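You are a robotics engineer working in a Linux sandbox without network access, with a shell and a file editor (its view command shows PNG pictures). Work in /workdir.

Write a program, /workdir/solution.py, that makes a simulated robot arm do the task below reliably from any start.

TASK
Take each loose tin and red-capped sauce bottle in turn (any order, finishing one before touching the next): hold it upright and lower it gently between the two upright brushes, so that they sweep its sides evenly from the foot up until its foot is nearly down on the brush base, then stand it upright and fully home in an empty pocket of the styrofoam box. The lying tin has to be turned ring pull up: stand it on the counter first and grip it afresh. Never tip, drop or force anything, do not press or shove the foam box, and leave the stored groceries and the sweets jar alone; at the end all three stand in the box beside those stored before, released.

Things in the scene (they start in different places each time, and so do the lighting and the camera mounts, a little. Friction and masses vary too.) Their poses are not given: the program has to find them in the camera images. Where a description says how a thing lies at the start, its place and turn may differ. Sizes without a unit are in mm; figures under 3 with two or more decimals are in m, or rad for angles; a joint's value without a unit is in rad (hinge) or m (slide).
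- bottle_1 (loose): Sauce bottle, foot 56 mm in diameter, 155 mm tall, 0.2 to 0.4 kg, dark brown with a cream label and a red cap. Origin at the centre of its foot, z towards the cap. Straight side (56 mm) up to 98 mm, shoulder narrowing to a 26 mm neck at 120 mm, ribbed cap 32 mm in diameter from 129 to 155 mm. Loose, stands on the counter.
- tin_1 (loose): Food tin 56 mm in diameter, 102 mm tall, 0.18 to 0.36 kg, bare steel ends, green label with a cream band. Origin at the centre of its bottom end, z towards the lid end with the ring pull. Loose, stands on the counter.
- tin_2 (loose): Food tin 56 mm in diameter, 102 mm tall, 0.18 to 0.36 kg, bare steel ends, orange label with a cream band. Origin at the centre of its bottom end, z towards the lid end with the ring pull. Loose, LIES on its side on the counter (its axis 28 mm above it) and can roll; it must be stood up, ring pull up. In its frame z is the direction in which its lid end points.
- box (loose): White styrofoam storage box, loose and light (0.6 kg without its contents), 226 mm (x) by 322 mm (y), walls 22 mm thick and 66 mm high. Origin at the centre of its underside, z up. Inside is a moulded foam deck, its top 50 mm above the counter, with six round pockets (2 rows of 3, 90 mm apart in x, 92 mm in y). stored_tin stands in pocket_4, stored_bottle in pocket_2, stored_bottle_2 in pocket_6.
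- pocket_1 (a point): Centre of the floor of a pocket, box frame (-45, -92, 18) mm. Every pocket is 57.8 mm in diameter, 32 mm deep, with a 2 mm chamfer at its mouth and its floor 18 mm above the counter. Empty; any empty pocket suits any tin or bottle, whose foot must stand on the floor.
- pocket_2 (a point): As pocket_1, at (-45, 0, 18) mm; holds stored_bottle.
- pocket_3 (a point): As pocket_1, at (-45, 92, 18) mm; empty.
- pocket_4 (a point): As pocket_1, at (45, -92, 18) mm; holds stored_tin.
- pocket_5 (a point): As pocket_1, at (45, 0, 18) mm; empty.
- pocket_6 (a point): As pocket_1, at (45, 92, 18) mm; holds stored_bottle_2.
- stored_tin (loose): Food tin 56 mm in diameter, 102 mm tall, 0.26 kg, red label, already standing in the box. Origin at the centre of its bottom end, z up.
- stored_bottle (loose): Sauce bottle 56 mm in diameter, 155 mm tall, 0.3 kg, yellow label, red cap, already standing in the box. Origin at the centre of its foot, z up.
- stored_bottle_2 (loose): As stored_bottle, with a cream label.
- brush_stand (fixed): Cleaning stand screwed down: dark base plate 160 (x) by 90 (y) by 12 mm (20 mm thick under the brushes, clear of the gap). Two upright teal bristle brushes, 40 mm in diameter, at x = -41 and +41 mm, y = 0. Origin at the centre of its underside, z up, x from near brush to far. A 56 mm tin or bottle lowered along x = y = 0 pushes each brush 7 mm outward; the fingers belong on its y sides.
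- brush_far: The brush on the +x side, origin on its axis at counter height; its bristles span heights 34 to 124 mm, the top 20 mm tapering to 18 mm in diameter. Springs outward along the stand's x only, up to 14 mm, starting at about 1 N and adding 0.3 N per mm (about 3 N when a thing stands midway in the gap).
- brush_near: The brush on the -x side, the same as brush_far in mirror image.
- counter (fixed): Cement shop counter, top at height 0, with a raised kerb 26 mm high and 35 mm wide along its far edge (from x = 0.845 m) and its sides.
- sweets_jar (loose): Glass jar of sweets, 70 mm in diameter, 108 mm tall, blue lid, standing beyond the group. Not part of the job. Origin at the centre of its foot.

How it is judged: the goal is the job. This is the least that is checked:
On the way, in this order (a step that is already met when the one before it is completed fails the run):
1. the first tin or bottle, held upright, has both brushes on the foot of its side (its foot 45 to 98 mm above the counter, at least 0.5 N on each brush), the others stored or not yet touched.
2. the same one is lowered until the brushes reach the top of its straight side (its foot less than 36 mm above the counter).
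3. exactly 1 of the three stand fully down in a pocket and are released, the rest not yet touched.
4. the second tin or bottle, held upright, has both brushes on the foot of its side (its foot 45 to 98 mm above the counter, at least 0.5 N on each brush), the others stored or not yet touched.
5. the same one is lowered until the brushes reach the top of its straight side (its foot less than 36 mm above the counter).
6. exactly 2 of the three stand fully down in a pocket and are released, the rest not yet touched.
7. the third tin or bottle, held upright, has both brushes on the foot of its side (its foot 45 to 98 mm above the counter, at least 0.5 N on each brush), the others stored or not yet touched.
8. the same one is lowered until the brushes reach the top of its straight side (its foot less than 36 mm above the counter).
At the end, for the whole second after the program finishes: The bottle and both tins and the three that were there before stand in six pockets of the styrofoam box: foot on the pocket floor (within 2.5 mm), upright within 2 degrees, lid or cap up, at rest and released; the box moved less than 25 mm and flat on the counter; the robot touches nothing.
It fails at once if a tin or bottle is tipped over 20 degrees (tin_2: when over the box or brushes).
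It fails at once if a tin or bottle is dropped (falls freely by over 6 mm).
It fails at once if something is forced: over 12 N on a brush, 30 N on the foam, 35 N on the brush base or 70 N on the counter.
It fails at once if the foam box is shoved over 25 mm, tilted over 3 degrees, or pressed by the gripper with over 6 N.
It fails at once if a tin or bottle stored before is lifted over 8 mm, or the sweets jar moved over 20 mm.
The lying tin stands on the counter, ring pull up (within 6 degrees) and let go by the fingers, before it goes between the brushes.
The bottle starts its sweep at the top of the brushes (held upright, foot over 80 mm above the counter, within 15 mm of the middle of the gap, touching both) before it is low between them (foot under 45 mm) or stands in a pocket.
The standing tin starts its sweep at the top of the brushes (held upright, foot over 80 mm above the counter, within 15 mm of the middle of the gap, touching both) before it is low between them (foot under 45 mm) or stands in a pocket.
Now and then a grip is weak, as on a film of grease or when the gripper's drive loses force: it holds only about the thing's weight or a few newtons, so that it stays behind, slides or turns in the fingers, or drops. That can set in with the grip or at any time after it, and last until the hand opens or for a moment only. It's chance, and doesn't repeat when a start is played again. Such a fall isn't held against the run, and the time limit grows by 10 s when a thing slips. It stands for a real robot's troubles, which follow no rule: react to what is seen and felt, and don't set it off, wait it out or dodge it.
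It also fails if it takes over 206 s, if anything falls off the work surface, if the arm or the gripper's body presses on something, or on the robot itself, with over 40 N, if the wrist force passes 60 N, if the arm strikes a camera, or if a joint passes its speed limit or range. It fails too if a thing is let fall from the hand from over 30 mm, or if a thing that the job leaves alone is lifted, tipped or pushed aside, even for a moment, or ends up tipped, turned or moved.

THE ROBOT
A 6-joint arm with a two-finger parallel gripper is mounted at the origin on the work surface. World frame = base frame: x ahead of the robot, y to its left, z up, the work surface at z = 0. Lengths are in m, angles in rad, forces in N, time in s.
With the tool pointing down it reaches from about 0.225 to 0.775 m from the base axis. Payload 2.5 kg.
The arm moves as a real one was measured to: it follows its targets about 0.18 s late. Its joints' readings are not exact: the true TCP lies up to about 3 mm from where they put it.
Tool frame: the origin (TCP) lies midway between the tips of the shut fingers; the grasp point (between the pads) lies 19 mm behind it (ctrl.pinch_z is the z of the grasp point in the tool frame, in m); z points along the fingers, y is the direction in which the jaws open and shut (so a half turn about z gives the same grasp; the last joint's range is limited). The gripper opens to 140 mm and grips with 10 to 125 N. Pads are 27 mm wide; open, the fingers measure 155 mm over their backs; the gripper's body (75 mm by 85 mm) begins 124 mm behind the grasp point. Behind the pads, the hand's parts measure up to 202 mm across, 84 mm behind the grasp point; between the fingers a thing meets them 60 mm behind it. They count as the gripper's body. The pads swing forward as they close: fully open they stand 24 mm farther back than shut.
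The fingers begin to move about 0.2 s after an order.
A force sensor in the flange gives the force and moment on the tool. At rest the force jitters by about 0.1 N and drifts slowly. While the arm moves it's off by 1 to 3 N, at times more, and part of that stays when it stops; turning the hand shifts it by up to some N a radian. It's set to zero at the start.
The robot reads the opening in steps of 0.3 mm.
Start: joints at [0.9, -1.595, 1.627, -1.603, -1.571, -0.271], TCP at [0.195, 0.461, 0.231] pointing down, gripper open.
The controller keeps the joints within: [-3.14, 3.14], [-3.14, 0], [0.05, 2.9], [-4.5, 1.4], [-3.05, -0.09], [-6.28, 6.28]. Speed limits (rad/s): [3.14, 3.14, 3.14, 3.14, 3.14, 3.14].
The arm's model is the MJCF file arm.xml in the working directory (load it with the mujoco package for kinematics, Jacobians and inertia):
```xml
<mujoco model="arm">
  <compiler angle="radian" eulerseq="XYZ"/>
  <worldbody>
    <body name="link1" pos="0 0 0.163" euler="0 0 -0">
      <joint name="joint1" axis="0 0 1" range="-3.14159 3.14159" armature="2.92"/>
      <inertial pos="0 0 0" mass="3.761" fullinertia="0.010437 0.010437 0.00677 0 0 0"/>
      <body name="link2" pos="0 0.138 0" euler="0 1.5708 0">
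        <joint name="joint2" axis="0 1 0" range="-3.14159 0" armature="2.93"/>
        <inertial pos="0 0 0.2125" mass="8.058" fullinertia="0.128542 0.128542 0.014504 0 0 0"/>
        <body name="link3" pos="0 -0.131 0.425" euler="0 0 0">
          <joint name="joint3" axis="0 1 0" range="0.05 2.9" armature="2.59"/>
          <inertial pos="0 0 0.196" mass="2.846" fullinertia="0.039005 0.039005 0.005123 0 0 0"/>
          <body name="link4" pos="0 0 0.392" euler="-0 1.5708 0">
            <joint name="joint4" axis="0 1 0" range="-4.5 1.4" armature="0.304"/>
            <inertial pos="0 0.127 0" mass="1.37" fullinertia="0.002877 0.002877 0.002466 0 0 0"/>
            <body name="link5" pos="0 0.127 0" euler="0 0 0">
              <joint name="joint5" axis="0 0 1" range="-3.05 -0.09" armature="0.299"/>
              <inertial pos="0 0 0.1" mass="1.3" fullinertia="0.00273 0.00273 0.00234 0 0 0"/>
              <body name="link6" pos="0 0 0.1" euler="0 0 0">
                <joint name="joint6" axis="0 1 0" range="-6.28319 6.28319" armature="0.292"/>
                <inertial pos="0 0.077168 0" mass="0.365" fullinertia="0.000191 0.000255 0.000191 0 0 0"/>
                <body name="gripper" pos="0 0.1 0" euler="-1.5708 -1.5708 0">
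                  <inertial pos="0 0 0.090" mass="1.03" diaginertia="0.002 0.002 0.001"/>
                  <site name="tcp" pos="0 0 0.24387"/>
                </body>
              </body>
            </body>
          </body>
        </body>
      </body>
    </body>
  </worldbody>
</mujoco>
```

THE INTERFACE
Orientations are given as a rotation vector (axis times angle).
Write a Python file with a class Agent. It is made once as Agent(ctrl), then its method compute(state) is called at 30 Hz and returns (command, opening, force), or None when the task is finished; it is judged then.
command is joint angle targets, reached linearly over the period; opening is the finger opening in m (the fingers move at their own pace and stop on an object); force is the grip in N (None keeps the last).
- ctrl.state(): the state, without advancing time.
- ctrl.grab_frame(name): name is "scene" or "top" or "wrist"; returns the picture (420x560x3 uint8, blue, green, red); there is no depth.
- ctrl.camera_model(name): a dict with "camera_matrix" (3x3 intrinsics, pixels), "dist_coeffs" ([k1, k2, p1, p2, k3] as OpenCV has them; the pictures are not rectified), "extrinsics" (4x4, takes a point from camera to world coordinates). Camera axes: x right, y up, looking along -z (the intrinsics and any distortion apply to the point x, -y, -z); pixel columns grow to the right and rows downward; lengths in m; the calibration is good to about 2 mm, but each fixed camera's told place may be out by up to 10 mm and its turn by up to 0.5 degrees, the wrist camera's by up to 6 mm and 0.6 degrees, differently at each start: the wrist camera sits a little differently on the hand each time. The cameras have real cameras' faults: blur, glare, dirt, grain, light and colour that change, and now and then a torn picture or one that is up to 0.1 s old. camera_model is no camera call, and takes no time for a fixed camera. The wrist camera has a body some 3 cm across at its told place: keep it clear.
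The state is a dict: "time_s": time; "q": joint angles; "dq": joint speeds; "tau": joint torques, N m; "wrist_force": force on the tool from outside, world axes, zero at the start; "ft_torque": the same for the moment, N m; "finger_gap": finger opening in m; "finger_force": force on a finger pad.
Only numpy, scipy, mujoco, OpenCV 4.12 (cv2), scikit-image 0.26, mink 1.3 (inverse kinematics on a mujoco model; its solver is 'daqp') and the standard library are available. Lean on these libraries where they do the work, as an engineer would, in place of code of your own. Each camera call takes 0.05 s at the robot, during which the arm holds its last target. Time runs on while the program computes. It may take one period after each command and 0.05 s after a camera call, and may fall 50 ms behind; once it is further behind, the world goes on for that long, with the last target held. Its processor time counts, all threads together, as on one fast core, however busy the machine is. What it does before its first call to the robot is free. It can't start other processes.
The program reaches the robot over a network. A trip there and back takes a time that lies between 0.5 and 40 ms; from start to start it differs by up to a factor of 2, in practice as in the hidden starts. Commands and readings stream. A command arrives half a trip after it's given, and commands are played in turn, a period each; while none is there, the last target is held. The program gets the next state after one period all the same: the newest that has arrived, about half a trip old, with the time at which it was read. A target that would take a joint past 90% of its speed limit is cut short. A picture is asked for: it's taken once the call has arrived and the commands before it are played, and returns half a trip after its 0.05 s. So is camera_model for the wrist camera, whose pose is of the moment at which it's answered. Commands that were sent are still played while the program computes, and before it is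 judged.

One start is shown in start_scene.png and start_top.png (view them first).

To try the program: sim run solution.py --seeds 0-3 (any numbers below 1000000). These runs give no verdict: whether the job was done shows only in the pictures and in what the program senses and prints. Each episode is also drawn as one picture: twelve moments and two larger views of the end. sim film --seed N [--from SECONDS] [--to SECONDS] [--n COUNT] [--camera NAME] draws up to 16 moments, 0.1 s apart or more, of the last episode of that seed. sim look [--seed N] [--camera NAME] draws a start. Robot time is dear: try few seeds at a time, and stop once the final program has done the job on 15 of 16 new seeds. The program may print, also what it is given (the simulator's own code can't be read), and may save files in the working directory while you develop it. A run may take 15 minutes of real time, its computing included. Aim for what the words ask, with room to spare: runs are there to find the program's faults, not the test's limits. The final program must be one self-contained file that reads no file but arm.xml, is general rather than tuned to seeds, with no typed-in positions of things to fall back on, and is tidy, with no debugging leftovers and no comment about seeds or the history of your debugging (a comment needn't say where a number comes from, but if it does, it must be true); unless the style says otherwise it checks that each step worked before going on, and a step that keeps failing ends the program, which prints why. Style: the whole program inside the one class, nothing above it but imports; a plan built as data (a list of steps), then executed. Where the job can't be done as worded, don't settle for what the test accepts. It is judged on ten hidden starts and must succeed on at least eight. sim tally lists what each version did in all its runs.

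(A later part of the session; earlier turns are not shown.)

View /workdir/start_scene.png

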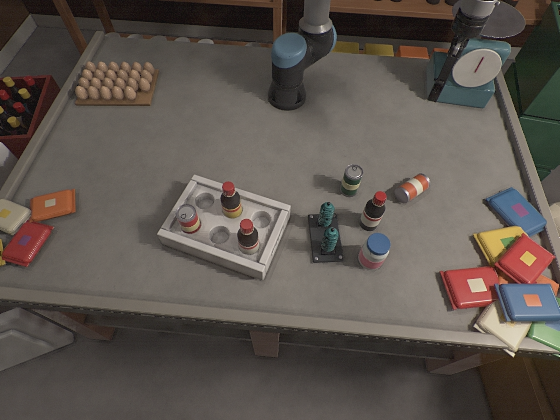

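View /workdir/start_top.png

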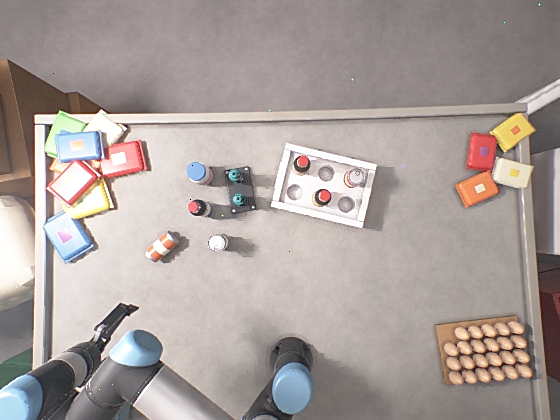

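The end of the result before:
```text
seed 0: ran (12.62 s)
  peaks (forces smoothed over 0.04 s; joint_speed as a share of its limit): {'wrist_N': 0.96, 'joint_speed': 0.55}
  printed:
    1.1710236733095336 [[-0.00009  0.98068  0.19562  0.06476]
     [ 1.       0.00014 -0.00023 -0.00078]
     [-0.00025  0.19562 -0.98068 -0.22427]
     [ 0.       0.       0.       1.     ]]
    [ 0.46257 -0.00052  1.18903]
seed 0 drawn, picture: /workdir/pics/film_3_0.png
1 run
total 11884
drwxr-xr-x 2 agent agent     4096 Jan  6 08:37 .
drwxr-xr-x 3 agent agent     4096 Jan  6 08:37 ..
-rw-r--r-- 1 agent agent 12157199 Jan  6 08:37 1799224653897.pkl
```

```bash
cd /workdir; mv dev/d1/*.pkl dev/d1/s0.pk; for s in 9 11 8 6 13; do sim run dev/p1.py --seeds $s | head -1; mv dev/d1/*.pkl dev/d1/s$s.pk; done
python -c "
import pickle,cv2,numpy as np
rows=[]
for s in (0,9,11,8):
    r,l=pickle.load(open(f'dev/d1/s{s}.pk','rb'))
    rows.append(np.hstack([r[i]['im'] for i in (7,9,11,15)]))
cv2.imwrite('dev/m.png',np.vstack(rows))"
```

View /workdir/dev/m.png

```text
seed 9: ran (12.64 s)
seed 11: ran (12.65 s)
seed 8: ran (12.67 s)
seed 6: ran (12.7 s)
seed 13: ran (12.67 s)
```

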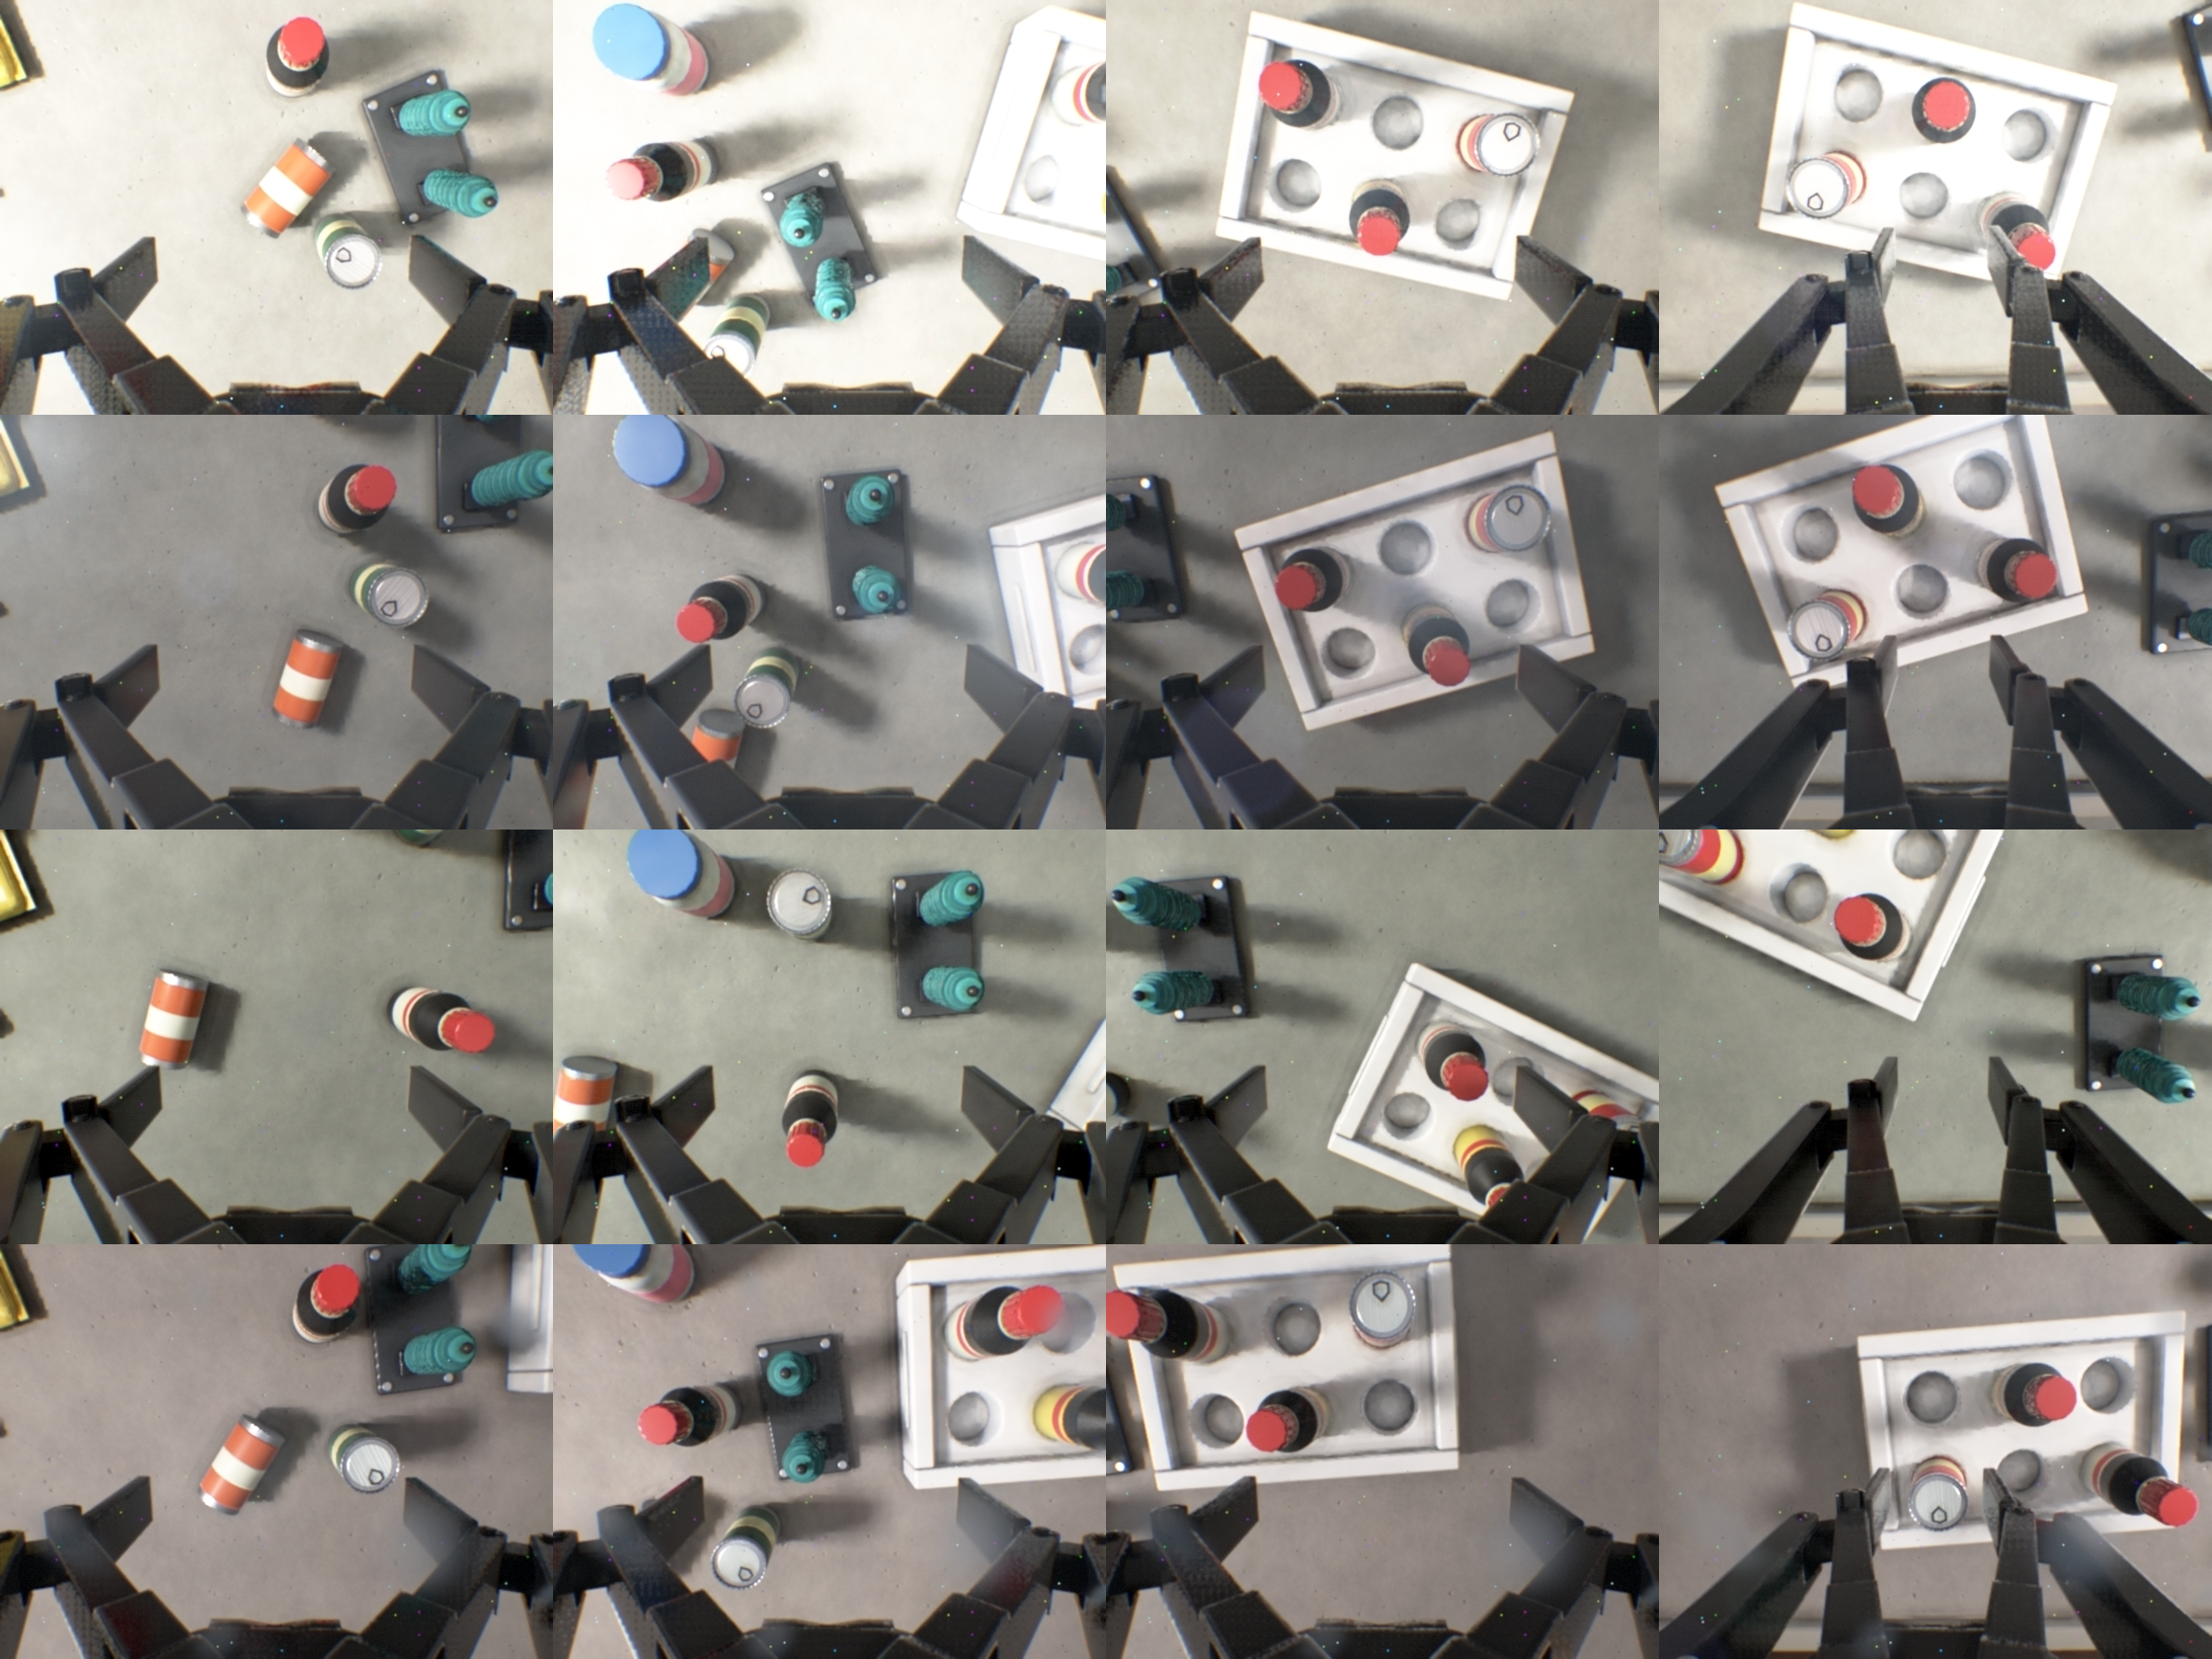

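```bash
cd /workdir; python -c "
import pickle,cv2,numpy as np
np.set_printoptions(precision=4,suppress=True,linewidth=200)
r,l=pickle.load(open('dev/d1/s0.pk','rb'))
r2,l2=pickle.load(open('dev/d1/s9.pk','rb'))
z=lambda im,x,y:cv2.resize(im[y:y+210,x:x+280],None,fx=3,fy=3,interpolation=cv2.INTER_CUBIC)
cv2.imwrite('dev/m.png',np.vstack([np.hstack([z(r[7]['im'],230,80),z(r[11]['im'],200,50)]),np.hstack([z(r2[9]['im'],110,40),z(r2[11]['im'],200,40)]),np.hstack([z(r[6]['im'],280,120),z(r2[7]['im'],200,110)])]))
for x in r[6:]: print((np.linalg.inv(x['T'])@x['cm']['extrinsics'])[:3,3],x['st']['time_s'],x['st']['finger_gap'])
for st,q in l[:130:3]: print('%.3f'%st['time_s'],(q-st['q']),st['wrist_force'],st['ft_torque'])
for st,q in l[130::10]: print('%.3f'%st['time_s'],st['finger_gap'],st['wrist_force'],st['ft_torque'])
"
```

View /workdir/dev/m.png

```text
[ 0.0648 -0.0008 -0.2243] 0.3833 0.139992
[ 0.0648 -0.0008 -0.2243] 2.5167 0.139992
[ 0.0648 -0.0008 -0.2243] 2.575 0.139992
[ 0.0648 -0.0008 -0.2242] 4.7 0.139992
[ 0.0648 -0.0008 -0.2243] 4.7583 0.139992
[ 0.0648 -0.0008 -0.2243] 6.8833 0.139992
[ 0.0648 -0.0008 -0.2242] 6.9417 0.139992
[ 0.0648 -0.0008 -0.2242] 9.0667 0.08012699999999999
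[ 0.0648 -0.0008 -0.2243] 9.1333 0.08012699999999999
[ 0.0648 -0.0008 -0.2243] 11.2667 0.05587399999999999
[ 0.0648 -0.0008 -0.2242] 11.325 0.05587399999999999
0.000 [-0.0001 -0.      0.     -0.      0.      0.0001] [0. 0. 0.] [-0.0001 -0.0012  0.0007]
0.483 [-0.0027 -0.0004  0.0006 -0.0002  0.      0.0032] [ 0.0647 -0.2744 -0.3378] [-0.0054  0.0112 -0.0054]
0.583 [-0.0125 -0.0017  0.0024 -0.0006 -0.      0.0148] [-0.7154  0.3811 -0.5215] [ 0.0012  0.0219 -0.0205]
0.683 [-0.03   -0.0037  0.0053 -0.0015 -0.0001  0.0355] [-1.4792  0.5922  0.0291] [0.0409 0.0801 0.0145]
0.783 [-0.0523 -0.0052  0.0079 -0.0026 -0.0001  0.0621] [-1.9765  1.0326  0.1314] [0.0772 0.0988 0.0177]
0.883 [-0.0758 -0.0049  0.0088 -0.0039 -0.0001  0.0908] [-1.5973 -0.0519 -0.5327] [0.0354 0.1009 0.0144]
0.983 [-0.097  -0.0016  0.0069 -0.0052 -0.0001  0.1181] [-1.0619 -0.1786 -1.1199] [0.0552 0.0806 0.0034]
1.083 [-0.1128  0.0046  0.0018 -0.0063 -0.0001  0.1412] [-0.0464  1.5207  0.4369] [0.0426 0.0476 0.006 ]
1.183 [-0.1211  0.0131 -0.0058 -0.0072 -0.      0.1577] [ 1.4539 -0.683  -0.0687] [ 0.0373 -0.0024 -0.0095]
1.283 [-0.1212  0.0219 -0.0145 -0.0074 -0.0001  0.1659] [ 0.2228 -0.4581  0.2704] [-0.0191 -0.0411 -0.0232]
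1.383 [-0.1134  0.0291 -0.0221 -0.0069 -0.      0.1646] [3.3018 0.8054 0.1148] [-0.0312 -0.1042 -0.0139]
1.483 [-0.0993  0.0329 -0.027  -0.0058  0.      0.153 ] [ 3.5232 -1.3473  0.6517] [-0.0967 -0.118  -0.0269]
1.583 [-0.0808  0.0322 -0.0278 -0.0044  0.      0.1318] [ 3.7508 -1.3745  0.399 ] [-0.1164 -0.1706 -0.0364]
1.683 [-0.0603  0.0274 -0.0245 -0.0029  0.0001  0.1031] [ 3.5631 -3.1466 -0.4686] [-0.1389 -0.1961 -0.0348]
1.783 [-0.0398  0.0197 -0.0181 -0.0017  0.0001  0.0708] [ 2.2974 -2.9332 -0.5253] [-0.153  -0.2131 -0.0559]
1.883 [-0.0219  0.0114 -0.0107 -0.0009  0.0001  0.0402] [ 4.8959 -4.0561 -0.5238] [-0.1834 -0.2223 -0.0454]
1.983 [-0.0095  0.005  -0.0048 -0.0004  0.0001  0.0179] [ 4.5005 -4.23   -0.3001] [-0.1579 -0.2071 -0.0602]
2.083 [-0.0034  0.0018 -0.0018 -0.0001  0.      0.0068] [ 3.7614 -4.2267 -0.1628] [-0.1576 -0.169  -0.0505]
2.183 [-0.0012  0.0006 -0.0007 -0.      0.      0.0024] [ 3.5355 -3.4003 -0.3703] [-0.1432 -0.1252 -0.0528]
2.283 [-0.0004  0.0002 -0.0002  0.     -0.      0.0009] [ 3.4503 -3.6843 -0.2356] [-0.1253 -0.132  -0.0579]
2.383 [-0.0001  0.0001 -0.0001 -0.     -0.      0.0003] [ 3.5352 -3.6939 -0.6201] [-0.1291 -0.113  -0.0418]
2.608 [-0.0003 -0.      0.     -0.      0.     -0.0002] [ 3.8117 -3.6638 -0.5545] [-0.1072 -0.1085 -0.0602]
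2.708 [-0.0038 -0.0007  0.0008 -0.     -0.     -0.0037] [ 3.5003 -3.6423 -0.3615] [-0.1166 -0.108  -0.048 ]
2.808 [-0.0131 -0.0025  0.0026 -0.0002 -0.     -0.013 ] [ 3.6289 -3.4335 -0.3451] [-0.1096 -0.1175 -0.0331]
2.908 [-0.0275 -0.0048  0.0052 -0.0003 -0.     -0.0273] [ 4.0523 -3.8442 -0.2403] [-0.0767 -0.1195 -0.0608]
3.008 [-0.0448 -0.0069  0.0073 -0.0004 -0.0001 -0.0446] [ 2.8344 -3.9521 -0.002 ] [-0.0508 -0.0835 -0.0506]
3.108 [-0.0623 -0.0077  0.0081 -0.0004 -0.0001 -0.062 ] [ 4.5053 -2.1192 -0.255 ] [-0.0595 -0.1048 -0.04  ]
3.208 [-0.0776 -0.0066  0.0069 -0.0003 -0.0001 -0.0773] [ 3.2701 -3.8759 -0.3486] [-0.0733 -0.0888 -0.0457]
3.308 [-0.0887 -0.0034  0.0036 -0.0002 -0.     -0.0884] [ 4.6332 -4.3082 -0.6411] [-0.089  -0.0909 -0.049 ]
3.408 [-0.0943  0.0012 -0.0012  0.     -0.     -0.094 ] [ 2.6318 -3.8919  0.1911] [-0.0788 -0.1153 -0.0439]
3.508 [-0.0937  0.0063 -0.0066  0.0003 -0.     -0.0936] [ 4.7748 -3.092  -1.2665] [-0.115  -0.1291 -0.0289]
3.608 [-0.0874  0.0106 -0.0111  0.0006  0.     -0.0874] [ 3.7222 -3.2875 -2.187 ] [-0.1462 -0.1496 -0.0448]
3.708 [-0.0761  0.013  -0.0138  0.0008  0.     -0.0762] [ 4.0265 -4.9967 -0.169 ] [-0.1797 -0.1659 -0.0425]
3.808 [-0.0613  0.0131 -0.014   0.0009  0.     -0.0615] [ 4.6275 -4.4929 -0.8708] [-0.1851 -0.17   -0.0435]
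3.908 [-0.0446  0.0111 -0.012   0.0008  0.0001 -0.0449] [ 5.0173 -3.8403 -0.8327] [-0.1992 -0.1779 -0.0412]
4.008 [-0.0282  0.0077 -0.0084  0.0006  0.0001 -0.0286] [ 4.3059 -3.3148 -0.3259] [-0.1967 -0.173  -0.063 ]
4.108 [-0.0144  0.0041 -0.0045  0.0004  0.0001 -0.0148] [ 4.6558 -4.3131  0.1891] [-0.2044 -0.1673 -0.0491]
4.208 [-0.0058  0.0016 -0.0019  0.0002  0.     -0.0061] [ 4.5393 -4.077  -0.0721] [-0.1674 -0.1728 -0.0469]
4.308 [-0.0021  0.0006 -0.0007  0.0001  0.     -0.0023] [ 4.3678 -3.9023 -0.8992] [-0.1611 -0.1579 -0.0657]
4.408 [-0.0007  0.0002 -0.0002  0.      0.     -0.0008] [ 3.9155 -3.4999 -0.4496] [-0.157  -0.1285 -0.0546]
4.508 [-0.0002  0.     -0.0001  0.     -0.     -0.0003] [ 3.9546 -3.9405 -0.5471] [-0.1355 -0.1386 -0.0501]
4.608 [-0.0001  0.     -0.      0.      0.     -0.0001] [ 3.6663 -3.6692 -0.3026] [-0.1397 -0.1214 -0.0406]
4.825 [-0.0014 -0.0005  0.0006 -0.     -0.     -0.0014] [ 3.6444 -3.6764 -0.5234] [-0.1234 -0.1469 -0.0365]
4.925 [-0.0098 -0.0034  0.0037 -0.0003 -0.     -0.0098] [ 3.8458 -3.6218 -0.4508] [-0.1004 -0.1285 -0.0271]
4.958 0.139992 [ 3.8104 -3.3411 -0.4243] [-0.0965 -0.1246 -0.0401]
5.292 0.139992 [ 4.6922 -3.3031 -0.4918] [ 0.0135 -0.1329 -0.0392]
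5.625 0.139992 [ 3.4422 -2.773  -0.1405] [-0.0653 -0.1587 -0.0394]
5.958 0.139992 [ 5.1024 -4.0341  0.6304] [-0.2188 -0.1385 -0.0529]
6.292 0.139992 [ 3.2571 -5.4157  0.4741] [-0.2328 -0.138  -0.0484]
6.625 0.139992 [ 3.6523 -3.602   0.066 ] [-0.1344 -0.1294 -0.0351]
7.075 0.139992 [ 3.9808 -3.2832 -0.1316] [-0.1054 -0.1272 -0.0511]
7.408 0.080741 [ 3.2847 -2.9641  0.0795] [-0.1308 -0.1131 -0.0278]
7.742 0.08012699999999999 [ 2.1866 -1.0715  0.1514] [-0.0623 -0.0865 -0.0334]
8.075 0.08012699999999999 [ 0.3464  1.3284 -0.4687] [-0.0059 -0.0122  0.0155]
8.408 0.08012699999999999 [-2.1678 -0.0463  0.1917] [0.0102 0.0579 0.0063]
8.742 0.08012699999999999 [-2.5711 -0.0391  0.0281] [-0.0041  0.0768  0.0054]
9.200 0.08012699999999999 [-2.7393  0.064  -0.1932] [-0.001   0.0907  0.0024]
9.533 0.05587399999999999 [-2.4259 -0.1384 -0.5324] [-0.0131  0.1087 -0.0011]
9.867 0.05587399999999999 [-5.1103 -0.8734 -0.5685] [-0.0327  0.1633  0.0042]
10.200 0.05587399999999999 [-6.9659 -2.1295 -0.9689] [-0.1207  0.2088 -0.0118]
10.533 0.05587399999999999 [-6.2707 -5.8011  0.3371] [-0.1807  0.2369 -0.0438]
10.867 0.05587399999999999 [-6.9945 -6.2687  0.1079] [-0.2033  0.2482 -0.0431]
```

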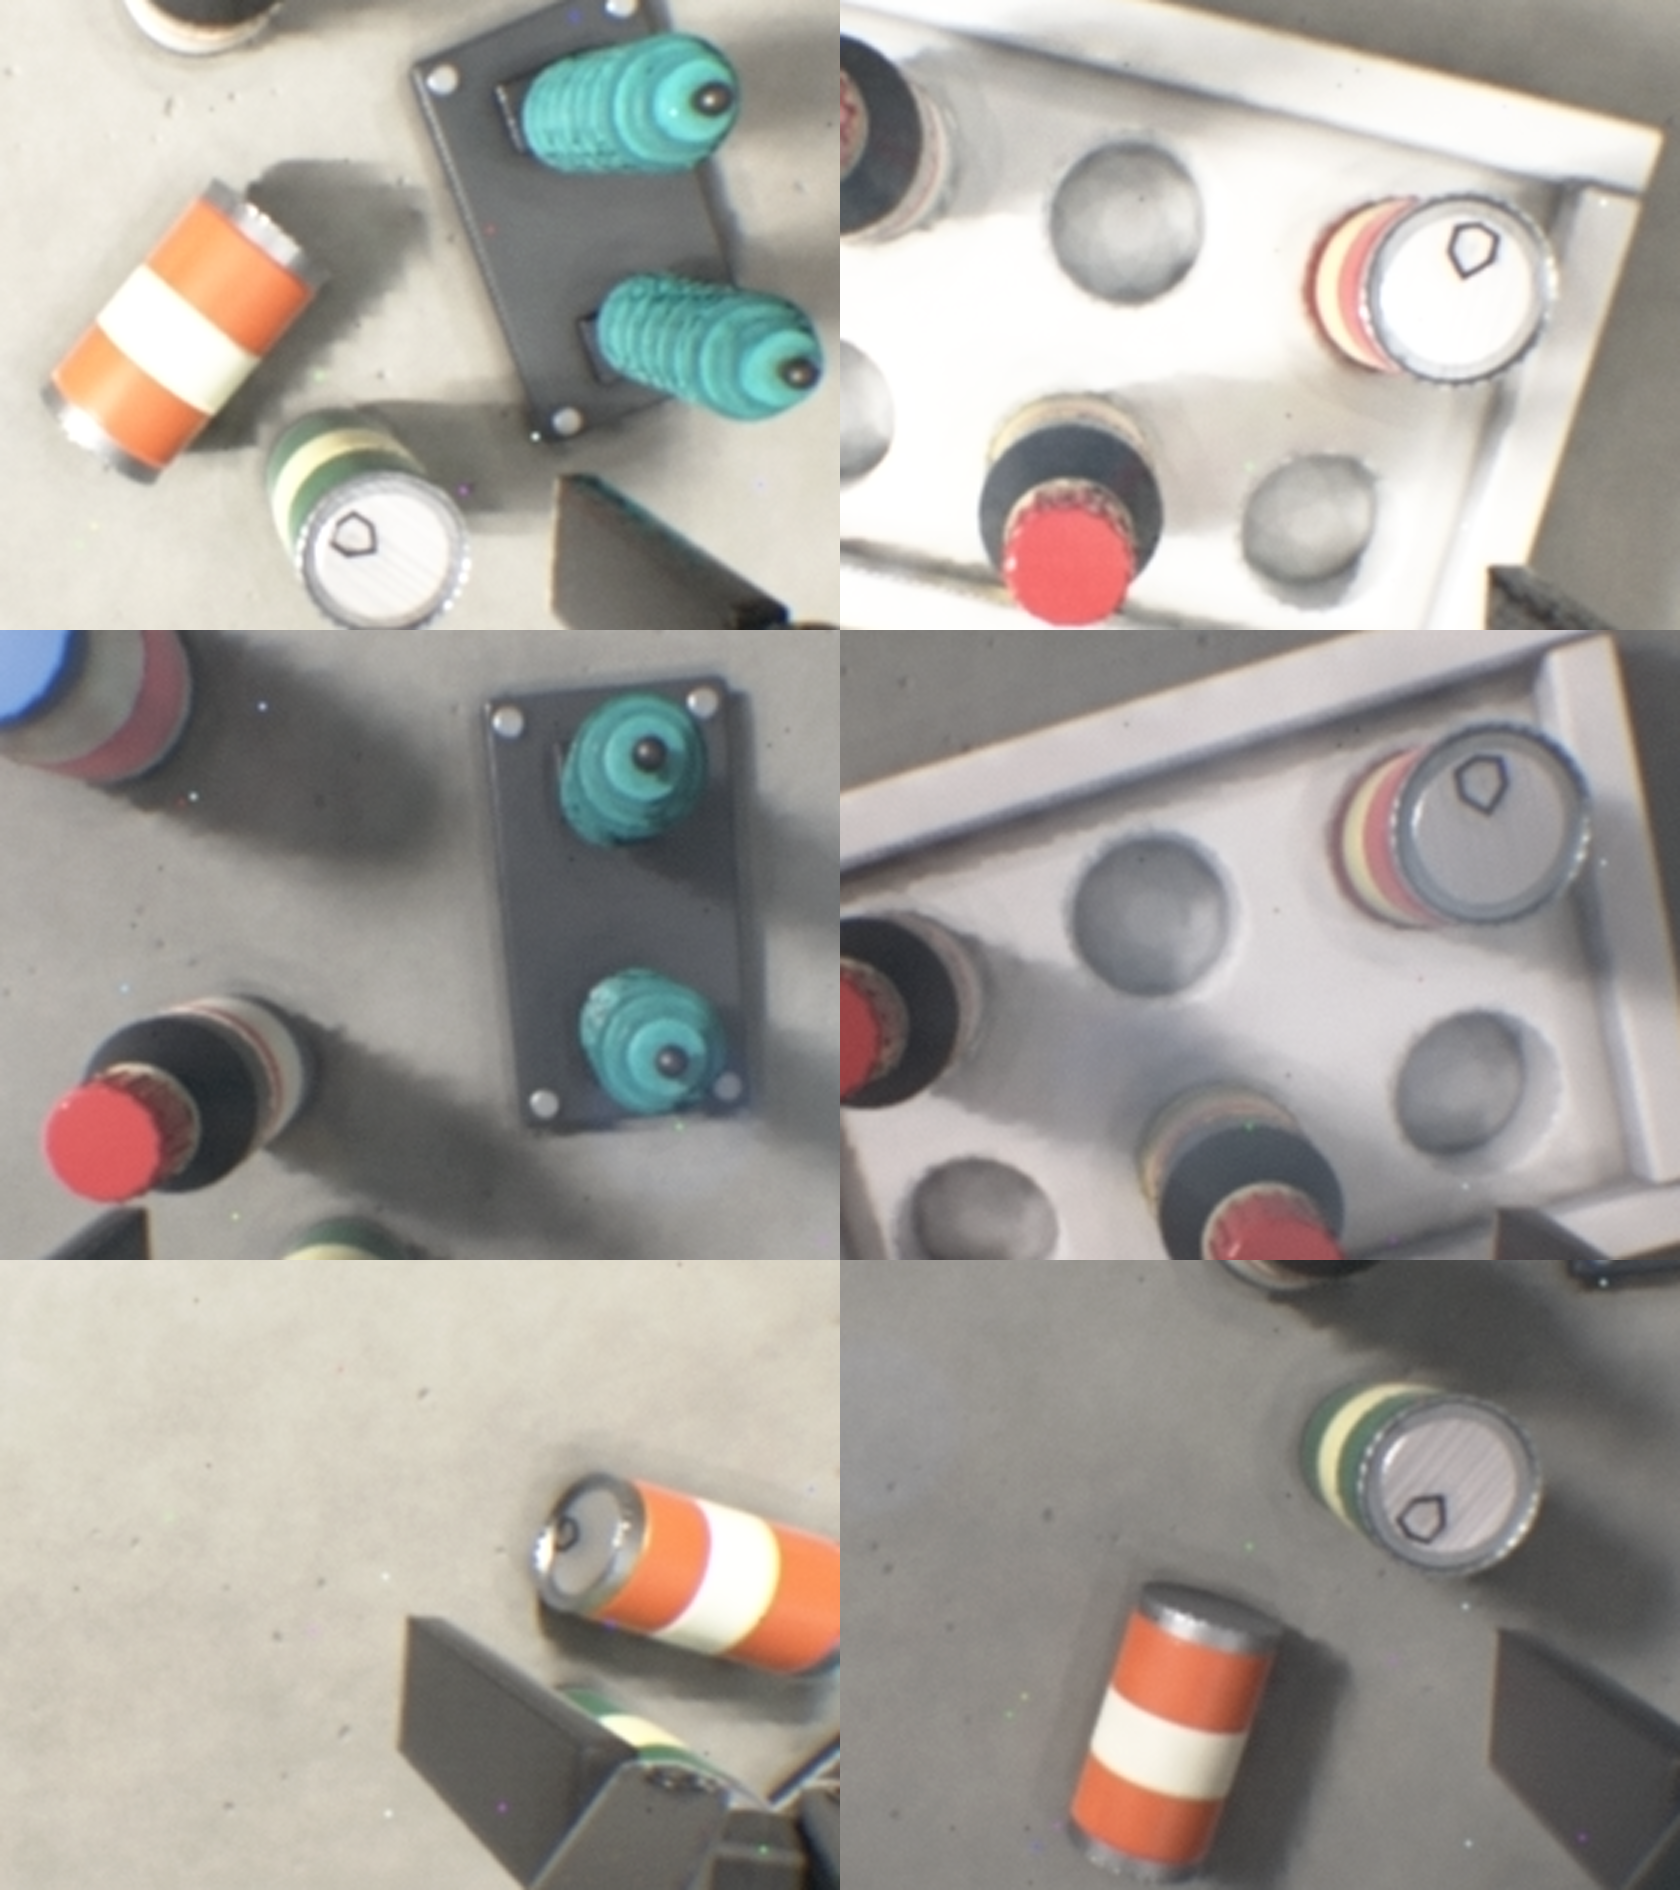

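```bash
cd /workdir; sed 's/FULL=True/FULL=False/' dev/p1.py > dev/p2.py; for s in 1 2 3 4 5 7 10 12 14 15 16 17 18 19; do sim run dev/p2.py --seeds $s | head -1; mv dev/d1/*.pkl dev/d1/s$s.pk; done
python -c "
import pickle,cv2,numpy as np,mujoco
print(mujoco.__version__, mujoco.mj_multiRay.__doc__)
ims=[cv2.resize(cv2.imread(f'dev/scene_{s}.png')[130:310,130:450],None,fx=1.5,fy=1.5,interpolation=cv2.INTER_CUBIC) for s in range(20)]
cv2.imwrite('dev/m.png',np.vstack([np.hstack(ims[i*4:i*4+4]) for i in range(5)]))
r,l=pickle.load(open('dev/d1/s11.pk','rb'))
im=r[7]['im']
for y in range(135,245,2): x=int(183-(y-145)*0.2); print(y,im[y,x],cv2.cvtColor(im[y:y+1,x:x+1].astype('f4'),cv2.COLOR_BGR2HSV)[0,0].round(2))
"
```

View /workdir/dev/m.png

```text
seed 1: ran (1.69 s)
seed 2: ran (1.69 s)
seed 3: ran (1.7 s)
seed 4: ran (1.71 s)
seed 5: ran (1.71 s)
seed 7: ran (1.71 s)
seed 10: ran (1.7 s)
seed 12: ran (1.71 s)
seed 14: ran (1.7 s)
seed 15: ran (1.72 s)
seed 16: ran (1.69 s)
seed 17: ran (1.71 s)
seed 18: ran (1.68 s)
seed 19: ran (1.7 s)
3.10.0 mj_multiRay(m: mujoco._structs.MjModel, d: mujoco._structs.MjData, pnt: typing.Annotated[numpy.typing.NDArray[numpy.float64], "[3, 1]"], vec: typing.Annotated[numpy.typing.NDArray[numpy.float64], "[m, 1]"], geomgroup: typing.Annotated[numpy.typing.NDArray[numpy.uint8], "[6, 1]"] | None, flg_static: bool, bodyexclude: typing.SupportsInt | typing.SupportsIndex, geomid: typing.Annotated[numpy.typing.NDArray[numpy.int32], "[m, 1]", "flags.writeable"], dist: typing.Annotated[numpy.typing.NDArray[numpy.float64], "[m, 1]", "flags.writeable"], normal: typing.Annotated[numpy.typing.NDArray[numpy.float64], "[m, 1]", "flags.writeable"] | None, nray: typing.SupportsInt | typing.SupportsIndex, cutoff: typing.SupportsFloat | typing.SupportsIndex) -> None

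Intersect multiple rays emanating from a single point, compute normals if given. Similar semantics to mj_ray, but vec, normal and dist are arrays. Geoms further than cutoff are ignored.

135 [141 153 153] [6.00e+01 8.00e-02 1.53e+02]
137 [140 152 151] [6.50e+01 8.00e-02 1.52e+02]
139 [137 148 147] [6.545e+01 7.000e-02 1.480e+02]
141 [125 135 133] [7.20e+01 7.00e-02 1.35e+02]
143 [113 121 119] [7.50e+01 7.00e-02 1.21e+02]
145 [82 89 88] [6.857e+01 8.000e-02 8.900e+01]
147 [86 90 91] [4.8e+01 5.0e-02 9.1e+01]
149 [116 119 119] [6.00e+01 3.00e-02 1.19e+02]
151 [193 191 189] [2.10e+02 2.00e-02 1.93e+02]
153 [206 200 197] [2.20e+02 4.00e-02 2.06e+02]
155 [196 191 193] [2.64e+02 3.00e-02 1.96e+02]
157 [183 185 216] [3.64e+00 1.50e-01 2.16e+02]
159 [115 133 207] [ 11.74   0.44 207.  ]
161 [ 94 129 227] [ 15.79   0.59 227.  ]
163 [ 88 127 230] [ 16.48   0.62 230.  ]
165 [ 86 125 229] [ 16.36   0.62 229.  ]
167 [ 88 128 232] [ 16.67   0.62 232.  ]
169 [ 84 125 228] [ 17.08   0.63 228.  ]
171 [ 86 126 229] [ 16.78   0.62 229.  ]
173 [ 86 126 229] [ 16.78   0.62 229.  ]
175 [ 83 123 226] [ 16.78   0.63 226.  ]
177 [ 84 124 228] [ 16.67   0.63 228.  ]
179 [ 85 125 228] [ 16.78   0.63 228.  ]
181 [ 84 124 227] [ 16.78   0.63 227.  ]
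183 [ 86 124 223] [ 16.64   0.61 223.  ]
185 [ 98 131 211] [ 17.52   0.54 211.  ]
187 [194 216 252] [2.276e+01 2.300e-01 2.520e+02]
189 [223 240 249] [3.923e+01 1.000e-01 2.490e+02]
191 [230 244 244] [6.00e+01 6.00e-02 2.44e+02]
193 [229 242 242] [6.00e+01 5.00e-02 2.42e+02]
195 [227 240 240] [6.0e+01 5.0e-02 2.4e+02]
197 [229 242 242] [6.00e+01 5.00e-02 2.42e+02]
199 [227 240 241] [5.571e+01 6.000e-02 2.410e+02]
201 [228 241 242] [5.571e+01 6.000e-02 2.420e+02]
203 [226 240 240] [6.0e+01 6.0e-02 2.4e+02]
205 [223 238 239] [5.625e+01 7.000e-02 2.390e+02]
207 [222 239 243] [4.857e+01 9.000e-02 2.430e+02]
209 [199 223 244] [3.20e+01 1.80e-01 2.44e+02]
211 [118 152 216] [ 20.82   0.45 216.  ]
213 [ 85 123 216] [ 17.4    0.61 216.  ]
215 [ 79 117 219] [ 16.29   0.64 219.  ]
217 [ 78 117 221] [ 16.36   0.65 221.  ]
219 [ 82 120 223] [ 16.17   0.63 223.  ]
221 [ 79 118 221] [ 16.48   0.64 221.  ]
223 [ 79 117 220] [ 16.17   0.64 220.  ]
225 [ 77 115 217] [ 16.29   0.65 217.  ]
227 [ 77 115 218] [ 16.17   0.65 218.  ]
229 [ 77 115 217] [ 16.29   0.65 217.  ]
231 [ 83 116 212] [ 15.35   0.61 212.  ]
233 [ 97 116 186] [ 12.81   0.48 186.  ]
235 [145 151 180] [ 10.29   0.19 180.  ]
237 [158 162 168] [2.40e+01 6.00e-02 1.68e+02]
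239 [155 164 165] [5.40e+01 6.00e-02 1.65e+02]
241 [137 153 157] [4.80e+01 1.30e-01 1.57e+02]
243 [132 151 155] [4.957e+01 1.500e-01 1.550e+02]
```

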